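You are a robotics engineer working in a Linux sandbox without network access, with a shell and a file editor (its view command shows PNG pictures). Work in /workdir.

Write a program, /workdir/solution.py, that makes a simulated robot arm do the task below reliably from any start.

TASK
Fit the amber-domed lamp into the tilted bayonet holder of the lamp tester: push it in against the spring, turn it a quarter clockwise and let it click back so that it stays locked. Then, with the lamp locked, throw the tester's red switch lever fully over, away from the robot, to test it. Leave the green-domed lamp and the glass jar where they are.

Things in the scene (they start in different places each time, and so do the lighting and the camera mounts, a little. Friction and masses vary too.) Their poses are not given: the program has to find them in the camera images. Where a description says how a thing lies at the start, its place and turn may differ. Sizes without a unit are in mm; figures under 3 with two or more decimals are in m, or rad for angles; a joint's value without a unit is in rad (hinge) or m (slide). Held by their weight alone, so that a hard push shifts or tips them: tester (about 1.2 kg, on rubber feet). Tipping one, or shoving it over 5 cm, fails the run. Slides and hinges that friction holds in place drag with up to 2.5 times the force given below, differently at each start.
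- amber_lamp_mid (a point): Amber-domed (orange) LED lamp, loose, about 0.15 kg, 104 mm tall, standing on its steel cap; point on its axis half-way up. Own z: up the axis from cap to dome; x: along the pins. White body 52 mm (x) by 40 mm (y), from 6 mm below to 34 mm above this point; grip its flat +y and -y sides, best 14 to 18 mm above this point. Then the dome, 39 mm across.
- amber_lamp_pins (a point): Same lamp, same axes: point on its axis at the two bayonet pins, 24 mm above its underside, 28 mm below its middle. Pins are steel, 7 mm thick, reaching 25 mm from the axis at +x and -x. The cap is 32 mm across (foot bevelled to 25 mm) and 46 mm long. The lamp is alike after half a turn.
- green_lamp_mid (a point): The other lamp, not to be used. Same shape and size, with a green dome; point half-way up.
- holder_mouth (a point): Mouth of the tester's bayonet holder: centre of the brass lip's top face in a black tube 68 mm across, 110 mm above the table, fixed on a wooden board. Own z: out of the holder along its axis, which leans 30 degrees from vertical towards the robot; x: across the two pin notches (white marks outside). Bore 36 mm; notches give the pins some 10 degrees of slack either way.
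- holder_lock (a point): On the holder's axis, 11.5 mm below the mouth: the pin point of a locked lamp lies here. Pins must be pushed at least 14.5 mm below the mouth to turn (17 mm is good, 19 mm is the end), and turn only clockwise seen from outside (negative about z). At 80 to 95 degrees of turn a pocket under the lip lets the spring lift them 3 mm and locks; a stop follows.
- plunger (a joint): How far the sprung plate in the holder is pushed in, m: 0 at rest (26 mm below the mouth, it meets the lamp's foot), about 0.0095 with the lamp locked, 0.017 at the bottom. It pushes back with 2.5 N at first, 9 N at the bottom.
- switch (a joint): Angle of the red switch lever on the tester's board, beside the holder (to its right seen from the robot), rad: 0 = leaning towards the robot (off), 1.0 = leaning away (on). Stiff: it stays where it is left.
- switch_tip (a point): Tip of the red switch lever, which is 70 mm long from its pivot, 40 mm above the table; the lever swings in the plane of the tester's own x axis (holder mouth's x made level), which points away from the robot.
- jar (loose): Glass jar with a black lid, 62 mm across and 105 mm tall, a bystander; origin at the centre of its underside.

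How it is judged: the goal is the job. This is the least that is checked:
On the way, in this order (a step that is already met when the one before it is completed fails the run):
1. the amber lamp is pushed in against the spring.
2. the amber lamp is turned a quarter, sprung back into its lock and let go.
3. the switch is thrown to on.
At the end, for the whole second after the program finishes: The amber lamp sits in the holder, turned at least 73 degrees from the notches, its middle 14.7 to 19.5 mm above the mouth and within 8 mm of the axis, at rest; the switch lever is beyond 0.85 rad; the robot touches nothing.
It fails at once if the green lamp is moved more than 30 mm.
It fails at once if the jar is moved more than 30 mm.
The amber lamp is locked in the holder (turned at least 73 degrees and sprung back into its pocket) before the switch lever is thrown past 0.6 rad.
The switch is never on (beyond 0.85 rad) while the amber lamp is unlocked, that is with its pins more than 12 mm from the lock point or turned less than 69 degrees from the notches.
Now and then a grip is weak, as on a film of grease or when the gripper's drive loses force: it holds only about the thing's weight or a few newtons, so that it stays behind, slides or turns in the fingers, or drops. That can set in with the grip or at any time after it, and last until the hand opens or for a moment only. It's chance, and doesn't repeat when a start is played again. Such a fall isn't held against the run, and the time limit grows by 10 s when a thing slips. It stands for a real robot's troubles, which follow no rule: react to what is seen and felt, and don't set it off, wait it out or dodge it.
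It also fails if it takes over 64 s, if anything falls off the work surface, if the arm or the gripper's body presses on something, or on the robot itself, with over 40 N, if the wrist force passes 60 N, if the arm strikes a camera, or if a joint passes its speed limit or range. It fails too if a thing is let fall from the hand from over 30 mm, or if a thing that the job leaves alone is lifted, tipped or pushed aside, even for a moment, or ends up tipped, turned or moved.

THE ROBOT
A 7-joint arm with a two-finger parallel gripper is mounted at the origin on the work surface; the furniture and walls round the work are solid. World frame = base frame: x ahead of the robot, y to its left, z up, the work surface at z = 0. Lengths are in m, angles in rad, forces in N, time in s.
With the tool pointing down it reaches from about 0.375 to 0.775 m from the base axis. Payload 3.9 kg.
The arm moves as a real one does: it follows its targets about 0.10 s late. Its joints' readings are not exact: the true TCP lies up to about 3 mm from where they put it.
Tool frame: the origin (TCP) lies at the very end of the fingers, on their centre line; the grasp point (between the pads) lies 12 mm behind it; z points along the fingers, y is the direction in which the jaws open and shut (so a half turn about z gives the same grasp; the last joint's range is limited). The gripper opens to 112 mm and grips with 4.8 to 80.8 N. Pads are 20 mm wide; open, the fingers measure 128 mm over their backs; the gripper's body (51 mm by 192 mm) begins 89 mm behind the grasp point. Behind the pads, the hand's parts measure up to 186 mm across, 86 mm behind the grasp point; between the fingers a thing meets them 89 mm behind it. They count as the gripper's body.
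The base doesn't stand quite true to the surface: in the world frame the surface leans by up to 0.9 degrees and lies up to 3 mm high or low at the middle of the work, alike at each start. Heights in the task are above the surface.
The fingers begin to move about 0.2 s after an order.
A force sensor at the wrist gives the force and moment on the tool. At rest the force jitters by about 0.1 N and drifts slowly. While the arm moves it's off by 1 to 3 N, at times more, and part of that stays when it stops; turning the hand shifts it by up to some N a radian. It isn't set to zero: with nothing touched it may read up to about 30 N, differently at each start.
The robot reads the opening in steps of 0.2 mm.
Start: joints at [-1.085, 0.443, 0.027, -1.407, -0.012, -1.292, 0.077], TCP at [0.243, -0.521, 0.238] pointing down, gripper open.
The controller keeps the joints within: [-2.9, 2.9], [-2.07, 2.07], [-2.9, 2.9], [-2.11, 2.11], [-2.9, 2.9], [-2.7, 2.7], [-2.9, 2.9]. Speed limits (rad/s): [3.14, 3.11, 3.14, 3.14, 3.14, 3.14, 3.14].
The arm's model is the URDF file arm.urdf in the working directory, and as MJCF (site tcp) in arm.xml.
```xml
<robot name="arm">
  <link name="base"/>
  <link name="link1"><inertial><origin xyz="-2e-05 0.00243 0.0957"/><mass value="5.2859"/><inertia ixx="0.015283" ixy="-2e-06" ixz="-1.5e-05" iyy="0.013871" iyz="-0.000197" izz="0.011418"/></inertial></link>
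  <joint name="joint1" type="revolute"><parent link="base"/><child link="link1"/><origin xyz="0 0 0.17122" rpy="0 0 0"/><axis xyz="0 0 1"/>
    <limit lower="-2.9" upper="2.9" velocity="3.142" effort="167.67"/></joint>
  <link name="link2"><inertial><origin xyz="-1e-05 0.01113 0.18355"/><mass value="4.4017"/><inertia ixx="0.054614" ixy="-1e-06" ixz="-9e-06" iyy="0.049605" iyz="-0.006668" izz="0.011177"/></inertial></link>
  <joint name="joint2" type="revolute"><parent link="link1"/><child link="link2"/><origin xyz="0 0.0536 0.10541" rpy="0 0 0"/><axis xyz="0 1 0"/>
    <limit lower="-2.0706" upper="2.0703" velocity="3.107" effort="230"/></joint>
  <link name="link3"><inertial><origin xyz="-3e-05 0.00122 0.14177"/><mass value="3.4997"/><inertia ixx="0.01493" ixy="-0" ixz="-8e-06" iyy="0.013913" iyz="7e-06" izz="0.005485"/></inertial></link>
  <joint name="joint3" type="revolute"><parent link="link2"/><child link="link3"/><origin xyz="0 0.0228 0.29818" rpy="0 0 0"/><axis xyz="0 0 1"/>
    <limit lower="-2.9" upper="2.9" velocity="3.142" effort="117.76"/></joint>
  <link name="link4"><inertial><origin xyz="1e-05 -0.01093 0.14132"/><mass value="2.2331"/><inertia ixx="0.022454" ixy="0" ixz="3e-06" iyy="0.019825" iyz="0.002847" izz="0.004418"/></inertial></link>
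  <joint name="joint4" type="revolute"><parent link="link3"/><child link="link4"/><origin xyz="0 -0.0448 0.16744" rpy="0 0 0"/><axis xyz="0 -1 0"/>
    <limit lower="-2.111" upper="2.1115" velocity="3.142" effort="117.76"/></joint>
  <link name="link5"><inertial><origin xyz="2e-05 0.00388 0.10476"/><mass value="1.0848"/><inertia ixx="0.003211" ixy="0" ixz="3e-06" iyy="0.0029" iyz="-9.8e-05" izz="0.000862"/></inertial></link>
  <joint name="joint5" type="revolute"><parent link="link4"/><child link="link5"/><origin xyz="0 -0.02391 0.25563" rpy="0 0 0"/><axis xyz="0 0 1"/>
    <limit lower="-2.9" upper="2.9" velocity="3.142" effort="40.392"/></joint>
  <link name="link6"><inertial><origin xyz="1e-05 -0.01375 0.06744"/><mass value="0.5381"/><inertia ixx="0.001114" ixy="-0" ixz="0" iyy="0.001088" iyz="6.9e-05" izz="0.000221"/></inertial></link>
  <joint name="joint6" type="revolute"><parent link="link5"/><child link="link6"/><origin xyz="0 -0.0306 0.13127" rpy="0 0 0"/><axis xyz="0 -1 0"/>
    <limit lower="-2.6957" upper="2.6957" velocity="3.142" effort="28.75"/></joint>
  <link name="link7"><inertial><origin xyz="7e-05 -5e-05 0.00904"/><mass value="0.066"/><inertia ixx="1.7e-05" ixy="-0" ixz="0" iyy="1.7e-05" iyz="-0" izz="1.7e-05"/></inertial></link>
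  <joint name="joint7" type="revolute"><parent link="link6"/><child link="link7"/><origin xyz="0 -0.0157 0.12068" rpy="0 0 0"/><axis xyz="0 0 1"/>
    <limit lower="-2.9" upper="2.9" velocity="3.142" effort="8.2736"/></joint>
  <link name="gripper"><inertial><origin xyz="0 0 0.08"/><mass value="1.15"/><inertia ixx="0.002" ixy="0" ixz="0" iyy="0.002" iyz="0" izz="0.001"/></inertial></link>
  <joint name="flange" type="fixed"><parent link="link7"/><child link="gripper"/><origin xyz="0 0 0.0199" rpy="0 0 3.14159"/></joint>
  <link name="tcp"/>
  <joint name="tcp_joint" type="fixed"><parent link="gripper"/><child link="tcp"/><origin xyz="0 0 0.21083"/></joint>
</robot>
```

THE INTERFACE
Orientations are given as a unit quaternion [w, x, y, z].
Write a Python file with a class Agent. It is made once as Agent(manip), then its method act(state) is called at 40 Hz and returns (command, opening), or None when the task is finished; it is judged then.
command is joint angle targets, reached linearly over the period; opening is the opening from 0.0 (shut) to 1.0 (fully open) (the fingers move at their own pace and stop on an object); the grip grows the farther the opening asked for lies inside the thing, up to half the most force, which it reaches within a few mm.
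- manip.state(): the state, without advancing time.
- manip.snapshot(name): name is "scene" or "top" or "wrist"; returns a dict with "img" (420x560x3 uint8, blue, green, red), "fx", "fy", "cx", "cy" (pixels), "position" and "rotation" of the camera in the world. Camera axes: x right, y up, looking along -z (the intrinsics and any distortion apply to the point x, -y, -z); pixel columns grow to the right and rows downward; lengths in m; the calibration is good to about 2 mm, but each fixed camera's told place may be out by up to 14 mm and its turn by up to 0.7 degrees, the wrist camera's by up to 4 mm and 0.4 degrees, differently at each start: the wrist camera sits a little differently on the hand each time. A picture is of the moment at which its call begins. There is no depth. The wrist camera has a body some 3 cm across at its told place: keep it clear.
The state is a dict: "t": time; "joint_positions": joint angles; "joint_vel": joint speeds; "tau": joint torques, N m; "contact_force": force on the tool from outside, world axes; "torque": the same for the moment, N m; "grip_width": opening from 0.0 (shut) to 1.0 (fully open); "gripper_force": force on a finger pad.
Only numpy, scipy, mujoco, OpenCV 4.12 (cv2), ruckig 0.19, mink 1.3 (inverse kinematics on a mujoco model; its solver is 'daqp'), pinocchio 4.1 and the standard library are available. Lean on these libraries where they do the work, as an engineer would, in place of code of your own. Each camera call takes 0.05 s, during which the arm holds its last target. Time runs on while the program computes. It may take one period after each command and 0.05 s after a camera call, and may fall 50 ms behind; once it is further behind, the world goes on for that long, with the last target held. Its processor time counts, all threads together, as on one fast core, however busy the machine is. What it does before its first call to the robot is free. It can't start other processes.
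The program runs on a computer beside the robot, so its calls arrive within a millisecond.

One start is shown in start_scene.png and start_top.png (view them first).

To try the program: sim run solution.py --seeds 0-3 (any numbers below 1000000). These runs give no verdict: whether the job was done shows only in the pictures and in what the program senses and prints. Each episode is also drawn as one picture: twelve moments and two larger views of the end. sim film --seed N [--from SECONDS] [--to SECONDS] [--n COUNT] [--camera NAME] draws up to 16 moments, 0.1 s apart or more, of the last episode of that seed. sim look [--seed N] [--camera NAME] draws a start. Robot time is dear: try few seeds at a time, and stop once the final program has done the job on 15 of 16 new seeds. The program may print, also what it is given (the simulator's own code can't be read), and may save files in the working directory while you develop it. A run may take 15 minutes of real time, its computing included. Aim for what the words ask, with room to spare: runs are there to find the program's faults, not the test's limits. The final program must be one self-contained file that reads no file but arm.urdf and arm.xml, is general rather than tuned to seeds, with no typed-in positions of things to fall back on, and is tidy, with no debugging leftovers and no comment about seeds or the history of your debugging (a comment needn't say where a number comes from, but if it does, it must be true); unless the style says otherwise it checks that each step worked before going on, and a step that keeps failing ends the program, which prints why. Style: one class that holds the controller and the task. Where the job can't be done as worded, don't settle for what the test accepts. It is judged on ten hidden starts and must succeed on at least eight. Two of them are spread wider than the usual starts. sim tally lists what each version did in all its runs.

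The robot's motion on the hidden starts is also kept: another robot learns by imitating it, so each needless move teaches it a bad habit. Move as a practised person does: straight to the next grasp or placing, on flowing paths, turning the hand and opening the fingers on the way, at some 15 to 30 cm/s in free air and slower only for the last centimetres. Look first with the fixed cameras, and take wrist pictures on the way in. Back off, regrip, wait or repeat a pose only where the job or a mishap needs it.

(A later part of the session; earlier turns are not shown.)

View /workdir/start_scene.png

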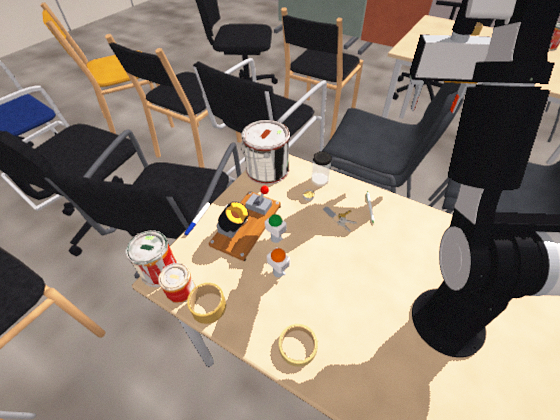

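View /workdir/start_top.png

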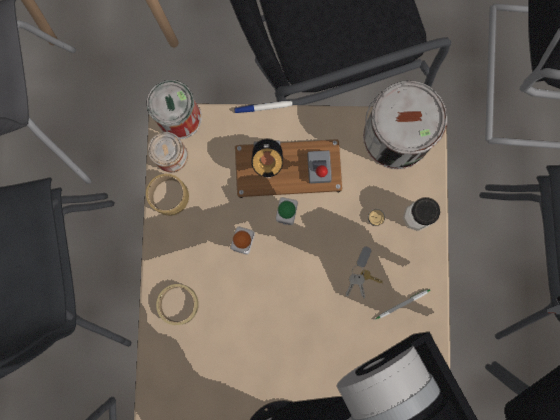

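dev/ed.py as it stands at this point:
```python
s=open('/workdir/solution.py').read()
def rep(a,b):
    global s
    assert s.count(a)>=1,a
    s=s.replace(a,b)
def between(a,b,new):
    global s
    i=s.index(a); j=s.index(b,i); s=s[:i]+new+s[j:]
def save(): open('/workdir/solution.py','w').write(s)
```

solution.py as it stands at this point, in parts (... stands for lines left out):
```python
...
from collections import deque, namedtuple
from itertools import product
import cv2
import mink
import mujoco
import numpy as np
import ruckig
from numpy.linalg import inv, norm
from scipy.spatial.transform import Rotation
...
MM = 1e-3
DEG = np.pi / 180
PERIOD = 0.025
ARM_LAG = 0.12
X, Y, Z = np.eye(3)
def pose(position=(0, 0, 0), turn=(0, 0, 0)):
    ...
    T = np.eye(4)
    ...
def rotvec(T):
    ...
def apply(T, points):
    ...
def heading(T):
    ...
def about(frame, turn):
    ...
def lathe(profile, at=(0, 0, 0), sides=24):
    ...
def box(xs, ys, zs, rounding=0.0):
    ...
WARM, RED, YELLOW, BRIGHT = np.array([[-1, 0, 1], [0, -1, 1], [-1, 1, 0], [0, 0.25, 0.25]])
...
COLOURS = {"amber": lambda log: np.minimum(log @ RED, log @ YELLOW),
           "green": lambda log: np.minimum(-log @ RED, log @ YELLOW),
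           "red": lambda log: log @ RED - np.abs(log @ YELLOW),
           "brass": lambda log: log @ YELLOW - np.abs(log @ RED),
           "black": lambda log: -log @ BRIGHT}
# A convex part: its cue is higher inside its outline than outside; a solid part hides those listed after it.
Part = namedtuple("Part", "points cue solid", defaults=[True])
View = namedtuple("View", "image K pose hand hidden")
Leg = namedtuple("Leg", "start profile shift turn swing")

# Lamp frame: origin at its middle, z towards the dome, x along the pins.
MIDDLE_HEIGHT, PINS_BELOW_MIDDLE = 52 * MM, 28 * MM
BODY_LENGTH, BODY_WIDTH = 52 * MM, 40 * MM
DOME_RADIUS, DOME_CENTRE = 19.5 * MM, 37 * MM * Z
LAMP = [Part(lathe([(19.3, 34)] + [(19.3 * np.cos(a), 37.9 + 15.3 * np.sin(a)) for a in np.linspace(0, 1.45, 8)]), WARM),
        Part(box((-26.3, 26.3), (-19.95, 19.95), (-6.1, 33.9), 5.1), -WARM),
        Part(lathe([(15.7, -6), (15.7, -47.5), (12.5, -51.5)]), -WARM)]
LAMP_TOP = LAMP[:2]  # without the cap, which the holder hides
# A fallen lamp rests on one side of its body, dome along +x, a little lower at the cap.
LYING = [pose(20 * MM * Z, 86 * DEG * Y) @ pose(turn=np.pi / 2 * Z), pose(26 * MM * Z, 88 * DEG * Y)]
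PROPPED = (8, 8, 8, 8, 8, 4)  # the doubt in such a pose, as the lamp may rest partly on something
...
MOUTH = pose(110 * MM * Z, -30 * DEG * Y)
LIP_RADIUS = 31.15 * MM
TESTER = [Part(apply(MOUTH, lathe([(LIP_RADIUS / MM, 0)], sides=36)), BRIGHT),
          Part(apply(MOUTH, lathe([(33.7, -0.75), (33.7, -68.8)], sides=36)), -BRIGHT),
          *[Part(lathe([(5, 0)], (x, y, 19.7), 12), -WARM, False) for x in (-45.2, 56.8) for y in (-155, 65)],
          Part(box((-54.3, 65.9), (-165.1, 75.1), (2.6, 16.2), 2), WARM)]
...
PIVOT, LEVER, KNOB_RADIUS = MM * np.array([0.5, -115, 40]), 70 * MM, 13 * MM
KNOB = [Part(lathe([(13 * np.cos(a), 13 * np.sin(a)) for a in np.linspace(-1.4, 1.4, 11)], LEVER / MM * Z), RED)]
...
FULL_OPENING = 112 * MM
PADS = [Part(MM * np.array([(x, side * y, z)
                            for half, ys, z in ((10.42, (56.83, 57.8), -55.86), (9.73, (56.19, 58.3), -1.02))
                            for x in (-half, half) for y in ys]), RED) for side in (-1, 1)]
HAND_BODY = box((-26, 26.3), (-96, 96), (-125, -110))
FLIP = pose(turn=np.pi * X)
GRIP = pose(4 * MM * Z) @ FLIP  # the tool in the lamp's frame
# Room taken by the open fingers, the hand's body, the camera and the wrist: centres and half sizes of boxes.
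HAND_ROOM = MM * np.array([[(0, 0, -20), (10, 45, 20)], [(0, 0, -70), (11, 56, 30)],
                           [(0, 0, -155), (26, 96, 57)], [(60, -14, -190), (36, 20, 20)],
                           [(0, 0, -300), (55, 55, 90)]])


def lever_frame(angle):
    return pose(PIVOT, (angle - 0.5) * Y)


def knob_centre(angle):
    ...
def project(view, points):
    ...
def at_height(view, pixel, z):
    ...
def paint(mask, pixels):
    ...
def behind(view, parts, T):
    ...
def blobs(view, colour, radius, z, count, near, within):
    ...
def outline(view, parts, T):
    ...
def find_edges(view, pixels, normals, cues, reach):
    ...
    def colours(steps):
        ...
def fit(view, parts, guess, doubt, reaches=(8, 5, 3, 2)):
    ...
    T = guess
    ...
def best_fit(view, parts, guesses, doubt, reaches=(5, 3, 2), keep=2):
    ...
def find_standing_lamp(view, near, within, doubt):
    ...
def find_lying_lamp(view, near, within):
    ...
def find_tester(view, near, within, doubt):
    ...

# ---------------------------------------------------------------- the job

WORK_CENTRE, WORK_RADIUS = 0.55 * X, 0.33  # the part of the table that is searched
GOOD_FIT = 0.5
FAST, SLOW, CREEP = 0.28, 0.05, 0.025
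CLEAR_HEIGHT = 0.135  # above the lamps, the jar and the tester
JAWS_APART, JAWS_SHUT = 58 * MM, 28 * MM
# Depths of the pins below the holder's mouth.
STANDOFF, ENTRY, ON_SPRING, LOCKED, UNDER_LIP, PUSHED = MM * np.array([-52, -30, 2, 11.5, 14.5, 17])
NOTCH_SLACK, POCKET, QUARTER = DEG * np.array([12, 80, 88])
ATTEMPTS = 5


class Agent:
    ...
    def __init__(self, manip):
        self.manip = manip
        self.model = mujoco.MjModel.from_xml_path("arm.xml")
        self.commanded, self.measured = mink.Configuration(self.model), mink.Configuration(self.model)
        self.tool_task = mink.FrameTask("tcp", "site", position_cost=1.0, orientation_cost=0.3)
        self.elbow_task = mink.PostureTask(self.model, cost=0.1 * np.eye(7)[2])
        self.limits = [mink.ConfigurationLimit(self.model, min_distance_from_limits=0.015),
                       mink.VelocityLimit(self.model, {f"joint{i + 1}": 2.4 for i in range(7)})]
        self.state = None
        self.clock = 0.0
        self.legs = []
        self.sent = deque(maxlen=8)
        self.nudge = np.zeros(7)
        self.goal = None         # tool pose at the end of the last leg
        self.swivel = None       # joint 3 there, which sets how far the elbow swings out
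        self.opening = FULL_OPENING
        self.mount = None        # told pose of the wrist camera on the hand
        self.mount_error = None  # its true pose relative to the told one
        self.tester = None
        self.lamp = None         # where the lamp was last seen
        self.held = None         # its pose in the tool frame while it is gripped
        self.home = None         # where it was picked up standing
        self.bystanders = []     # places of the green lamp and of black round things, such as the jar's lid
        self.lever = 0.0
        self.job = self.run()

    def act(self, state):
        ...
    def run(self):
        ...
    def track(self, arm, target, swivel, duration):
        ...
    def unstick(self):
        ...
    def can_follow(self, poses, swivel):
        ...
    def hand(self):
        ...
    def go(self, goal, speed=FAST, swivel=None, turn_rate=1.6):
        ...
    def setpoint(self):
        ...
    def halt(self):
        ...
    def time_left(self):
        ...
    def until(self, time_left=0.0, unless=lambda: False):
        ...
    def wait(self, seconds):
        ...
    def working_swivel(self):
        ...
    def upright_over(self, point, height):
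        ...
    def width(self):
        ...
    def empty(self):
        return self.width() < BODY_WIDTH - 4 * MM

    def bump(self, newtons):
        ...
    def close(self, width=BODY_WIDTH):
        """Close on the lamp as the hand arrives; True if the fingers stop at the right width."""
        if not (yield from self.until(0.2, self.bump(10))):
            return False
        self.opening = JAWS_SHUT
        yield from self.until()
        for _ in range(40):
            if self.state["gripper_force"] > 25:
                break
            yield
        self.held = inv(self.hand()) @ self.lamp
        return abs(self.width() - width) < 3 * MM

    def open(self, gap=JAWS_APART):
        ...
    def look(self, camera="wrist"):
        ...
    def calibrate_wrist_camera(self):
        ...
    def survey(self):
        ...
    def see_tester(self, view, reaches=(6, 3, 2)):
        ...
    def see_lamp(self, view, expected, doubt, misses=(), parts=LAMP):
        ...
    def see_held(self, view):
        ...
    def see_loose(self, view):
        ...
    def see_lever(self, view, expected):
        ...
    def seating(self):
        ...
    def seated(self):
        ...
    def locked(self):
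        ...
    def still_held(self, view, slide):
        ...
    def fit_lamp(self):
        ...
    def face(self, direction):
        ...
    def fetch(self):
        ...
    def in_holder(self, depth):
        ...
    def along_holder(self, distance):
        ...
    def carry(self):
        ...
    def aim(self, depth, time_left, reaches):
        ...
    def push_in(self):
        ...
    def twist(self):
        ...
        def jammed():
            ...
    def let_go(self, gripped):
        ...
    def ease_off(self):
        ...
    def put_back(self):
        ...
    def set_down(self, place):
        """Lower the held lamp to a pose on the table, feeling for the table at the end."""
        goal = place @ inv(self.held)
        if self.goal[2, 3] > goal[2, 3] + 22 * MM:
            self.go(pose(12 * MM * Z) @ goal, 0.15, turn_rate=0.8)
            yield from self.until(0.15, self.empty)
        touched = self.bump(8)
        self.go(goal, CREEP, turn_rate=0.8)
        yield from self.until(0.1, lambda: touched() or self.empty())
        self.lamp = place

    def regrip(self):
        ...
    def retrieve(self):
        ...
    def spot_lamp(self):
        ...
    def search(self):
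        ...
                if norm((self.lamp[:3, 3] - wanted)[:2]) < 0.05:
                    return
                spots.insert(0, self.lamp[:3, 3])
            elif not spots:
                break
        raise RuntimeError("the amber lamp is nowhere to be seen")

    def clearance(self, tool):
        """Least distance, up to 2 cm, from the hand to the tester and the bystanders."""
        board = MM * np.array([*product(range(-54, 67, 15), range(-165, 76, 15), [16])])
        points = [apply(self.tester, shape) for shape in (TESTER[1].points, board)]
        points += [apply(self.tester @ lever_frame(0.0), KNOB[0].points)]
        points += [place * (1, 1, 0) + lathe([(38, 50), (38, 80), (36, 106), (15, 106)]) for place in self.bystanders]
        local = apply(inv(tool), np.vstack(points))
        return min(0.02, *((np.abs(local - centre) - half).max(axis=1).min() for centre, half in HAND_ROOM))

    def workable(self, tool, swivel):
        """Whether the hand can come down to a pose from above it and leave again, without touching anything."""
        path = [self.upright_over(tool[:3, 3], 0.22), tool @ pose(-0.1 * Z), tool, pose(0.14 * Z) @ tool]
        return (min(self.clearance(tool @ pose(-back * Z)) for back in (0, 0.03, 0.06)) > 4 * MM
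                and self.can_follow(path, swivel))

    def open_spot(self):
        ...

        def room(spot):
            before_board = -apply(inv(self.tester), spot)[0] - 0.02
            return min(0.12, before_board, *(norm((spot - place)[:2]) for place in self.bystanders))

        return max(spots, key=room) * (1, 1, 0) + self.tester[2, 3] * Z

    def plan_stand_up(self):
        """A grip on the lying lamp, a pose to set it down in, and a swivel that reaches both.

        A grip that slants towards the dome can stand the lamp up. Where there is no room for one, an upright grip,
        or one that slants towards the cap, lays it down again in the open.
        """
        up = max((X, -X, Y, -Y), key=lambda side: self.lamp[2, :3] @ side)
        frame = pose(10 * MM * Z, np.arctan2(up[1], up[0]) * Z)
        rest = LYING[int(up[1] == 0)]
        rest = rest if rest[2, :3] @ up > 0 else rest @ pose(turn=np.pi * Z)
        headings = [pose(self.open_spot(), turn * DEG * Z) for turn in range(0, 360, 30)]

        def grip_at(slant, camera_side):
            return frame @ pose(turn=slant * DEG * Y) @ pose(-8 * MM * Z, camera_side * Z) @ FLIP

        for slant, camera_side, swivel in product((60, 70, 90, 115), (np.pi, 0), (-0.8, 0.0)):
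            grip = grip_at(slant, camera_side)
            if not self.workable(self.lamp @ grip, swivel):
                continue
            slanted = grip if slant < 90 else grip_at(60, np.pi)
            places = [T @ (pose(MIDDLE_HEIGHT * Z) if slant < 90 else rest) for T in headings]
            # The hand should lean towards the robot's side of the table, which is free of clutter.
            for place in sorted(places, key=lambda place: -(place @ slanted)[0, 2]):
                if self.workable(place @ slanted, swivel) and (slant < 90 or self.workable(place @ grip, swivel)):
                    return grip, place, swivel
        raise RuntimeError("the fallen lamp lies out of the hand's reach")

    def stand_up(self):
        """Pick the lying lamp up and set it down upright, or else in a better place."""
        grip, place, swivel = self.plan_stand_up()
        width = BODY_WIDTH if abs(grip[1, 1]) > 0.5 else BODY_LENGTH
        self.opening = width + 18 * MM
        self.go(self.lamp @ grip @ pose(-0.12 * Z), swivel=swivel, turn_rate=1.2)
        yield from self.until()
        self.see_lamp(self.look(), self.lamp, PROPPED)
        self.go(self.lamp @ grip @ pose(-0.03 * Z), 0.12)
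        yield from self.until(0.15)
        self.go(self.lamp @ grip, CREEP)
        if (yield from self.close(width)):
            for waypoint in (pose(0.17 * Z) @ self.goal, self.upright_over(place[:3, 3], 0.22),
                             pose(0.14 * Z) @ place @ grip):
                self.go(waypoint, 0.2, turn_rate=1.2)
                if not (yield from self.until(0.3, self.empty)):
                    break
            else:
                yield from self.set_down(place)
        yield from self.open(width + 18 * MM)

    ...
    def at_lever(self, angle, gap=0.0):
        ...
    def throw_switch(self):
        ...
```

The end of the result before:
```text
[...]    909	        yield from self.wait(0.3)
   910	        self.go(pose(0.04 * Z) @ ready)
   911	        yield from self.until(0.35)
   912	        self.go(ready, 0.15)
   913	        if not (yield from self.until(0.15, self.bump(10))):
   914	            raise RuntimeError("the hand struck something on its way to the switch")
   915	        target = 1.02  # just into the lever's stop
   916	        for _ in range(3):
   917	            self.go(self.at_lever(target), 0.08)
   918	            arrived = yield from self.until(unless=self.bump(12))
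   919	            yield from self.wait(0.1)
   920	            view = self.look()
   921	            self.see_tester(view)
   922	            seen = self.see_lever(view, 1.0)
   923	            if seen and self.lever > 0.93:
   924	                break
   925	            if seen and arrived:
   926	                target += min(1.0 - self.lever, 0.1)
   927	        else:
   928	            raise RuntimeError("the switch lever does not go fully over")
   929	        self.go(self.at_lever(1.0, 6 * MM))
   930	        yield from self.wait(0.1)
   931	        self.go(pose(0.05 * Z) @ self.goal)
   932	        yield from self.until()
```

```bash
cd /workdir; cat dev/t3.py; cat dev/m_c.py; cat dev/go.py; cat dev/sum.py; for s in 15 16 17; do python dev/t3.py $s; done; ls; sim tally
```

```text
from an import *
from fake import Fake
r=load('r'+sys.argv[1]); l=r['log'][-1]
m=Fake(8); m.d["top"]=r["pics"][1]; a=S.Agent(m); a.state=m.st; a.calibrate_wrist_camera(); a.survey()
a.state=l['st']; a.commanded.update(l['st']['joint_positions']); a.goal=a.hand(); a.swivel=-.8; a.home=a.lamp; a.lamp=l['lamp']; a.tester=l['tester']
print(s6(inv(a.tester)@a.lamp),a.lamp[:3,2],a.bystanders)
w=a.workable
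def ww(t,s):
    ok=w(t,s); print(t[:3,3],t[:3,2],s,round(a.clearance(t),3),ok); return ok
a.workable=ww
try: a.plan_stand_up()
except RuntimeError as e: print(e)
# staged: the lamp stays behind at the first lift; drops out at the second carry
_act=Agent.act; _n=dict(t=None,t2=None)
def act(self,st):
    r=_act(self,st)
    if r is None: return r
    w=self.log[-1]['where']
    if _n['t'] is None and 'carry' in w: _n['t']=st['t']
    if _n['t'] is not None and st['t']-_n['t']<0.7 and self.opening<0.04: return r[0],40.8/112
    if _n['t2'] is None and _n['t'] and st['t']>_n['t']+1.5 and 'aim' in w and self.time_left()<0.95: _n['t2']=st['t']
    if _n['t2'] is not None and st['t']-_n['t2']<0.15: return r[0],0.45
    return r
Agent.act=act
import sys,subprocess,re,os
subprocess.run(['python','/workdir/dev/mk.py']+sys.argv[2:])
o=subprocess.run(['sim','run','dev/rec.py','--seeds',sys.argv[1]],capture_output=True,text=True,cwd='/workdir'); t=o.stdout+o.stderr
for blk in re.split(r'(?m)^(?=seed \d+:)',t):
    m=re.match(r'seed (\d+):',blk); k=re.search(r'KEY (\d+)',blk)
    if m and k:
        import pickle
        fn=f'/workdir/data/k_{k[1]}.pkl'; f=open(fn,'rb'); A=[[],[],[],[]]
        try:
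            while 1:
                for a,b in zip(A,pickle.load(f)): a+=b
        except EOFError: pass
        pickle.dump(dict(zip(('pics','log','fits','views'),A)),open(f'/workdir/data/r{m[1]}.pkl','wb')); os.remove(fn)
print(re.sub(r"(?m)^\s+KEY.*\n|^  printed:\n|\(forces smoothed.*limit\)",'',t))
from an import *
for n in sys.argv[1:]:
    r=load('r'+n); L=r['log']; F=r['fits']
    def rel(l): return S.apply(inv(l['tester']@S.MOUTH)@H(l['st'])@l['held'],np.array([0,0,-.028]))*1e3
    def F_(w):
        x=[l for l in L if w in l['where']]
        if not x: return None
        f=np.array([(l['tester']@S.MOUTH)[:3,:3].T@(l['st']['contact_force']-x[0]['st']['contact_force']) for l in x]); return (round(norm(f[:,:2],axis=1).max(),1),round(abs(f[:,2]).max(),1))
    P=[rel(l) for l in L if 'push_in' in l['where']]; ent=[norm(p[:2]) for p in P if 17<p[2]<24]
    a=L[-1]; T=inv(a['tester']@S.MOUTH)@a['lamp']; Ts=[f[3] for f in F if f[1]=='TESTER' and f[0]>1 and f[4]>.5]
    q=np.array([l['st']['joint_positions'] for l in L]); best={}
    for f in F: best[f[:2]]=max(best.get(f[:2],0),f[4])
    print(n,f"t={a['st']['t']:.1f} entry={max(ent,default=-1):.1f} pushed={-P[-1][2] if P else 0:.1f} Fpush",*(F_('push_in') or ''),'Ftw',*(F_('twist') or ''),'Fsw',*(F_('throw') or ''),'final',s6(T)[[0,1,2,5]],f"lever={a['lever']:.3f} tester moved",((Ts[-1]-Ts[1])[:3,3]*1e3).round(1) if len(Ts)>1 else '',f"q4={q[:,3].min():.2f} minq={min(best.values()):.2f} cpu={max(l['cpu'] for l in L[1:]):.3f}")
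[ 111.2 -227.7   23.4   68.4   56.1   60.3] [ 0.91   -0.3977  0.1172] [array([0.4272, 0.1276, 0.09  ]), array([ 0.6124, -0.2043,  0.105 ]), array([ 0.5488, -0.2459,  0.105 ]), array([0.6733, 0.2274, 0.105 ])]
[ 0.6373 -0.1359  0.0158] [-0.3745  0.1296 -0.9181] -0.8 -0.011 False
[ 0.6373 -0.1359  0.0158] [-0.3745  0.1296 -0.9181] 0.0 -0.011 False
[ 0.6373 -0.1359  0.0158] [-0.3745  0.1296 -0.9181] -0.8 -0.011 False
[ 0.6373 -0.1359  0.0158] [-0.3745  0.1296 -0.9181] 0.0 -0.011 False
[ 0.6385 -0.1364  0.0153] [-0.2239  0.0609 -0.9727] -0.8 -0.009 False
[ 0.6385 -0.1364  0.0153] [-0.2239  0.0609 -0.9727] 0.0 -0.009 False
[ 0.6385 -0.1364  0.0153] [-0.2239  0.0609 -0.9727] -0.8 -0.009 False
[ 0.6385 -0.1364  0.0153] [-0.2239  0.0609 -0.9727] 0.0 -0.009 False
[ 0.641  -0.1375  0.0152] [ 0.0929 -0.0799 -0.9925] -0.8 -0.009 False
[ 0.641  -0.1375  0.0152] [ 0.0929 -0.0799 -0.9925] 0.0 -0.009 False
[ 0.641  -0.1375  0.0152] [ 0.0929 -0.0799 -0.9925] -0.8 -0.009 False
[ 0.641  -0.1375  0.0152] [ 0.0929 -0.0799 -0.9925] 0.0 -0.009 False
[ 0.6441 -0.1388  0.0163] [ 0.4688 -0.2405 -0.8499] -0.8 -0.003 False
[ 0.6441 -0.1388  0.0163] [ 0.4688 -0.2405 -0.8499] 0.0 -0.003 False
[ 0.6441 -0.1388  0.0163] [ 0.4688 -0.2405 -0.8499] -0.8 -0.003 False
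[ 0.6441 -0.1388  0.0163] [ 0.4688 -0.2405 -0.8499] 0.0 -0.003 False
the fallen lamp lies out of the hand's reach
[-95.5  11.5  23.2  82.   17.1  22.8] [ 0.3801 -0.9169  0.1213] [array([ 0.4113, -0.1312,  0.09  ]), array([ 0.6039, -0.2238,  0.105 ]), array([0.6621, 0.2069, 0.105 ]), array([ 0.5341, -0.2531,  0.105 ]), array([0.7795, 0.0131, 0.105 ])]
[0.5311 0.0647 0.0116] [-0.1197  0.374  -0.9197] -0.8 -0.001 False
[0.5311 0.0647 0.0116] [-0.1197  0.374  -0.9197] 0.0 -0.001 False
[0.5311 0.0647 0.0116] [-0.1197  0.374  -0.9197] -0.8 -0.001 False
[0.5311 0.0647 0.0116] [-0.1197  0.374  -0.9197] 0.0 -0.001 False
[0.5316 0.0635 0.0111] [-0.0537  0.222  -0.9736] -0.8 0.0 False
[0.5316 0.0635 0.0111] [-0.0537  0.222  -0.9736] 0.0 0.0 False
[0.5316 0.0635 0.0111] [-0.0537  0.222  -0.9736] -0.8 0.0 False
[0.5316 0.0635 0.0111] [-0.0537  0.222  -0.9736] 0.0 0.0 False
[0.5327 0.0609 0.011 ] [ 0.0812 -0.0975 -0.9919] -0.8 0.001 False
[0.5327 0.0609 0.011 ] [ 0.0812 -0.0975 -0.9919] 0.0 0.001 False
[0.5327 0.0609 0.011 ] [ 0.0812 -0.0975 -0.9919] -0.8 0.001 False
[0.5327 0.0609 0.011 ] [ 0.0812 -0.0975 -0.9919] 0.0 0.001 False
[0.5339 0.0579 0.0122] [ 0.2343 -0.4759 -0.8477] -0.8 0.003 False
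[0.5339 0.0579 0.0122] [ 0.2343 -0.4759 -0.8477] 0.0 0.003 False
[0.5339 0.0579 0.0122] [ 0.2343 -0.4759 -0.8477] -0.8 0.003 False
[0.5339 0.0579 0.0122] [ 0.2343 -0.4759 -0.8477] 0.0 0.003 False
the fallen lamp lies out of the hand's reach
[-108.9  -66.5   20.1   32.3   99.9  111.6] [0.6275 0.7705 0.1122] [array([0.412 , 0.0899, 0.09  ]), array([ 0.5935, -0.2039,  0.105 ]), array([ 0.5415, -0.2764,  0.105 ]), array([0.6528, 0.2247, 0.105 ]), array([0.7785, 0.0356, 0.105 ])]
[0.446  0.0402 0.0127] [-0.2506 -0.3113 -0.9167] -0.8 -0.009 False
[0.446  0.0402 0.0127] [-0.2506 -0.3113 -0.9167] 0.0 -0.009 False
[0.446  0.0402 0.0127] [-0.2506 -0.3113 -0.9167] -0.8 -0.009 False
[0.446  0.0402 0.0127] [-0.2506 -0.3113 -0.9167] 0.0 -0.009 False
[0.4468 0.0412 0.0122] [-0.1461 -0.1833 -0.9721] -0.8 -0.007 False
[0.4468 0.0412 0.0122] [-0.1461 -0.1833 -0.9721] 0.0 -0.007 False
[0.4468 0.0412 0.0122] [-0.1461 -0.1833 -0.9721] -0.8 -0.007 False
[0.4468 0.0412 0.0122] [-0.1461 -0.1833 -0.9721] 0.0 -0.007 False
[0.4486 0.0433 0.0121] [ 0.0729  0.0854 -0.9937] -0.8 -0.009 False
[0.4486 0.0433 0.0121] [ 0.0729  0.0854 -0.9937] 0.0 -0.009 False
[0.4486 0.0433 0.0121] [ 0.0729  0.0854 -0.9937] -0.8 -0.009 False
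[0.4486 0.0433 0.0121] [ 0.0729  0.0854 -0.9937] 0.0 -0.009 False
[0.4506 0.0459 0.0132] [ 0.3313  0.403  -0.8531] -0.8 -0.005 False
[0.4506 0.0459 0.0132] [ 0.3313  0.403  -0.8531] 0.0 -0.005 False
[0.4506 0.0459 0.0132] [ 0.3313  0.403  -0.8531] -0.8 -0.005 False
[0.4506 0.0459 0.0132] [ 0.3313  0.403  -0.8531] 0.0 -0.005 False
the fallen lamp lies out of the hand's reach
arm.urdf
arm.xml
data
dev
pics
solution.py
start_scene.png
start_top.png
versions 1-1: 14 runs
version 2, dev/probe1.py: 2 runs, on seeds 0,6; peak wrist force 2 N, highest fall 0 mm, largest shift of a thing to be left alone 0 mm
version 3, dev/probe1.py: 2 runs, on seeds 0,6; peak wrist force 2 N, highest fall 0 mm, largest shift of a thing to be left alone 0 mm
version 4, dev/rec.py: 1 runs, on seeds 0; peak wrist force 15 N, highest fall 0 mm, largest shift of a thing to be left alone 0 mm
version 5, dev/rec.py: 3 runs, on seeds 1-3; peak wrist force 20 N, highest fall 0 mm, largest shift of a thing to be left alone 0 mm
version 6, dev/rec.py: 3 runs, on seeds 4-6; peak wrist force 8 N, highest fall 0 mm, largest shift of a thing to be left alone 0 mm
version 7, dev/rec.py: 1 runs, on seeds 4; peak wrist force 7 N, highest fall 0 mm, largest shift of a thing to be left alone 0 mm
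version 8, dev/rec.py: 1 runs, on seeds 7; peak wrist force 14 N, highest fall 0 mm, largest shift of a thing to be left alone 0 mm
version 9, dev/rec.py: 1 runs, on seeds 8; peak wrist force 60 N, highest fall 101 mm, largest shift of a thing to be left alone 0 mm
version 10, dev/rec.py: 1 runs, on seeds 8; peak wrist force 5 N, highest fall 105 mm, largest shift of a thing to be left alone 0 mm
version 11, dev/rec.py: 1 runs, on seeds 8; peak wrist force 8 N, highest fall 105 mm, largest shift of a thing to be left alone 3 mm
version 12, dev/rec.py: 6 runs, on seeds 9-14; peak wrist force 13 N, highest fall 0 mm, largest shift of a thing to be left alone 0 mm
version 13, dev/rec.py: 3 runs, on seeds 15-17; peak wrist force 23 N, highest fall 116 mm, largest shift of a thing to be left alone 0 mm
The program as it stands hasn't run.
```

```bash
cd /workdir; ls -t pics | head; sim film --seed 15 --from 6 --to 14 --n 4 --camera scene
```

```text
film_39_17.png
film_39_16.png
film_39_15.png
film_36_14.png
film_36_13.png
film_36_12.png
film_36_11.png
film_36_10.png
film_36_9.png
part_3_8.png
picture: /workdir/pics/part_4_15.png
```

View /workdir/pics/part_4_15.png

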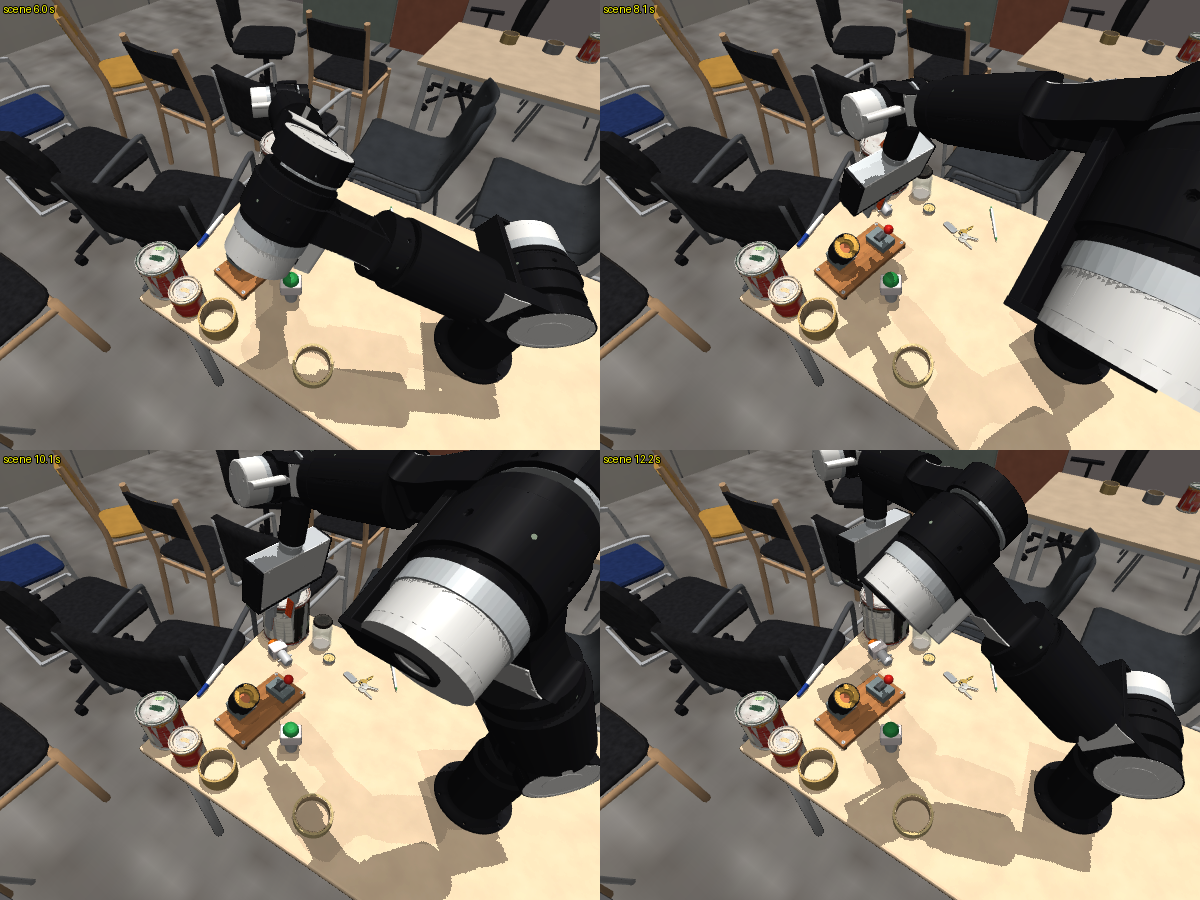

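```bash
cd /workdir/dev; cp ../solution.py ../data/sol_before_cap.py; cat > e9.py <<'EOF'
from ed import *
rep('BODY_LENGTH, BODY_WIDTH = 52 * MM, 40 * MM','BODY_LENGTH, BODY_WIDTH, CAP_WIDTH = 52 * MM, 40 * MM, 32 * MM')
rep('''# Room taken by the open fingers, the hand's body, the camera and the wrist: centres and half sizes of boxes.
HAND_ROOM = MM * np.array([[(0, 0, -20), (10, 45, 20)], [(0, 0, -70), (11, 56, 30)],
                           [(0, 0, -155), (26, 96, 57)], [(60, -14, -190), (36, 20, 20)],
                           [(0, 0, -300), (55, 55, 90)]])
''','''

def hand_room(gap):
    """Room taken by the fingers, the hand's body, the camera and the wrist: centres and half sizes of boxes."""
    pad = gap / 2 / MM
    return MM * np.array([[(0, 0, -20), (10, pad + 8, 20)], [(0, 0, -70), (11, pad + 18, 30)],
                          [(0, 0, -155), (26, 96, 57)], [(60, -14, -190), (36, 20, 20)],
                          [(0, 0, -300), (55, 55, 90)]])
''')
rep('JAWS_APART, JAWS_SHUT = 58 * MM, 28 * MM','''SPARE, SQUEEZE = 18 * MM, 12 * MM  # the opening asked for beyond a thing's width, and inside it
JAWS_APART = BODY_WIDTH + SPARE''')
rep('''        self.opening = FULL_OPENING
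''','''        self.opening = FULL_OPENING
        self.across = BODY_WIDTH  # width of the part that is gripped
''')
rep('return self.width() < BODY_WIDTH - 4 * MM','return self.width() < self.across - 4 * MM')
rep('        self.opening = JAWS_SHUT\n','        self.across, self.opening = width, width - SQUEEZE\n')
rep('def clearance(self, tool):','def clearance(self, tool, gap):')
rep('for centre, half in HAND_ROOM))','for centre, half in hand_room(gap)))')
rep('def workable(self, tool, swivel):','def workable(self, tool, gap, swivel):')
rep('self.clearance(tool @ pose(-back * Z)) for back in (0, 0.03, 0.06)) > 4 * MM','self.clearance(tool @ pose(-back * Z), gap) for back in (0, 0.03, 0.06)) > 3 * MM')
s=open('../solution.py').read()
a=s.index('    def plan_stand_up'); b=s.index('        self.go(self.lamp @ grip @ pose(-0.12 * Z)')
rep(s[a:b],'''    def plan_stand_up(self):
        """A grip on the lying lamp, its width, a pose to set the lamp down in, and a swivel that reaches both.

        A grip on the body that slants towards the dome can stand the lamp up. Where there is no room for one,
        another grip, on the body or on the cap below the pins, lays it down again in the open.
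        """
        up = max((X, -X, Y, -Y), key=lambda side: self.lamp[2, :3] @ side)
        rest = LYING[int(up[1] == 0)]
        rest = rest if rest[2, :3] @ up > 0 else rest @ pose(turn=np.pi * Z)
        body = BODY_WIDTH if up[1] == 0 else BODY_LENGTH
        headings = [pose(self.open_spot(), turn * DEG * Z) for turn in range(0, 360, 30)]

        def grip_at(along, slant, camera_side):
            frame = pose(along * MM * Z, np.arctan2(up[1], up[0]) * Z) @ pose(turn=slant * DEG * Y)
            return frame @ pose(-8 * MM * Z, camera_side * Z) @ FLIP

        holds = [(body, 10, slant) for slant in (60, 70, 90, 115)] + [(CAP_WIDTH, -44, slant) for slant in (90, 115)]
        for (width, along, slant), camera_side, swivel in product(holds, (np.pi, 0), (-0.8, 0.0)):
            grip = grip_at(along, slant, camera_side)
            if not self.workable(self.lamp @ grip, width + SPARE, swivel):
                continue
            standing = slant < 90
            slanted = grip if standing else grip_at(10, 60, np.pi)
            places = [T @ (pose(MIDDLE_HEIGHT * Z) if standing else rest) for T in headings]
            # The hand should lean towards the robot's side of the table, which is free of clutter.
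            for place in sorted(places, key=lambda place: -(place @ slanted)[0, 2]):
                if (self.workable(place @ slanted, body + SPARE, swivel)
                        and (standing or self.workable(place @ grip, width + SPARE, swivel))):
                    return grip, width, place, swivel
        raise RuntimeError("the fallen lamp lies out of the hand's reach")

    def stand_up(self):
        """Pick the lying lamp up and set it down upright, or else in a better place."""
        grip, width, place, swivel = self.plan_stand_up()
        self.opening = width + SPARE
''')
rep('yield from self.open(width + 18 * MM)','yield from self.open(width + SPARE)')
rep('        goal = place @ inv(self.held)\n','        goal = pose(0.7 * MM * Z) @ place @ inv(self.held)\n')
save()
EOF
python e9.py; sed -i 's/def ww(t,s):/def ww(t,g,s):/; s/ok=w(t,s)/ok=w(t,g,s)/; s/a.clearance(t)/a.clearance(t,g)/' t3.py; cd ..; for s in 15 16 17; do time python dev/t3.py $s | tail -12; done
```

```text
[ 0.6441 -0.1388  0.0163] [ 0.4688 -0.2405 -0.8499] -0.8 -0.003 False
[ 0.6441 -0.1388  0.0163] [ 0.4688 -0.2405 -0.8499] 0.0 -0.003 False
[ 0.5919 -0.1161  0.0088] [ 0.0929 -0.0799 -0.9925] -0.8 0.006 True
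[ 0.4752 -0.0964  0.0121] [ 0.4384  0.     -0.8988] -0.8 0.009 False
[ 0.4761 -0.0932  0.0121] [ 0.3796 -0.2192 -0.8988] -0.8 -0.001 False
[ 0.4761 -0.0997  0.0121] [ 0.3796  0.2192 -0.8988] -0.8 0.02 True
[ 0.5192 -0.0748  0.0076] [-0.0604 -0.0349 -0.9976] -0.8 -0.008 False
[ 0.4785 -0.0908  0.0121] [ 0.2192 -0.3796 -0.8988] -0.8 -0.016 False
[ 0.4785 -0.102   0.0121] [ 0.2192  0.3796 -0.8988] -0.8 0.005 True
[ 0.5034 -0.0589  0.0076] [-0.0349 -0.0604 -0.9976] -0.8 -0.004 False
[ 0.4817 -0.09    0.0121] [ 0.     -0.4384 -0.8988] -0.8 0.007 True
[ 0.4817 -0.1398  0.0076] [ 0.      0.0698 -0.9976] -0.8 0.009 True
[0.5327 0.0609 0.011 ] [ 0.0812 -0.0975 -0.9919] -0.8 0.002 False
[0.5327 0.0609 0.011 ] [ 0.0812 -0.0975 -0.9919] 0.0 0.002 False
[0.5339 0.0579 0.0122] [ 0.2343 -0.4759 -0.8477] -0.8 0.003 False
[0.5339 0.0579 0.0122] [ 0.2343 -0.4759 -0.8477] 0.0 0.003 False
[0.5339 0.0579 0.0122] [ 0.2343 -0.4759 -0.8477] -0.8 0.003 False
[0.5339 0.0579 0.0122] [ 0.2343 -0.4759 -0.8477] 0.0 0.003 False
[0.5122 0.1104 0.0045] [ 0.0812 -0.0975 -0.9919] -0.8 0.02 True
[0.3863 0.1784 0.008 ] [ 0.4384  0.     -0.8988] -0.8 0.02 False
[0.3872 0.1817 0.008 ] [ 0.3796 -0.2192 -0.8988] -0.8 0.02 False
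[0.3872 0.1752 0.008 ] [ 0.3796  0.2192 -0.8988] -0.8 0.02 False
[0.3895 0.184  0.008 ] [ 0.2192 -0.3796 -0.8988] -0.8 0.02 True
[0.4144 0.1409 0.0034] [-0.0349  0.0604 -0.9976] -0.8 0.02 True
[0.4486 0.0433 0.0121] [ 0.0729  0.0854 -0.9937] 0.0 -0.009 False
[0.4506 0.0459 0.0132] [ 0.3313  0.403  -0.8531] -0.8 -0.005 False
[0.4506 0.0459 0.0132] [ 0.3313  0.403  -0.8531] 0.0 -0.005 False
[0.4506 0.0459 0.0132] [ 0.3313  0.403  -0.8531] -0.8 -0.005 False
[0.4506 0.0459 0.0132] [ 0.3313  0.403  -0.8531] 0.0 -0.005 False
[0.4147 0.0017 0.006 ] [ 0.0729  0.0854 -0.9937] -0.8 0.016 True
[ 0.3937 -0.0851  0.0123] [ 0.4384  0.     -0.8988] -0.8 0.02 False
[ 0.3946 -0.0818  0.0123] [ 0.3796 -0.2192 -0.8988] -0.8 0.02 False
[ 0.3946 -0.0883  0.0123] [ 0.3796  0.2192 -0.8988] -0.8 0.02 False
[ 0.397  -0.0795  0.0123] [ 0.2192 -0.3796 -0.8988] -0.8 0.02 False
[ 0.397  -0.0907  0.0123] [ 0.2192  0.3796 -0.8988] -0.8 0.02 True
[ 0.4219 -0.0475  0.0077] [-0.0349 -0.0604 -0.9976] -0.8 0.02 True

real	0m0.516s
user	0m1.039s
sys	0m0.072s

real	0m0.485s
user	0m1.025s
sys	0m0.064s

real	0m0.465s
user	0m1.056s
sys	0m0.029s
```

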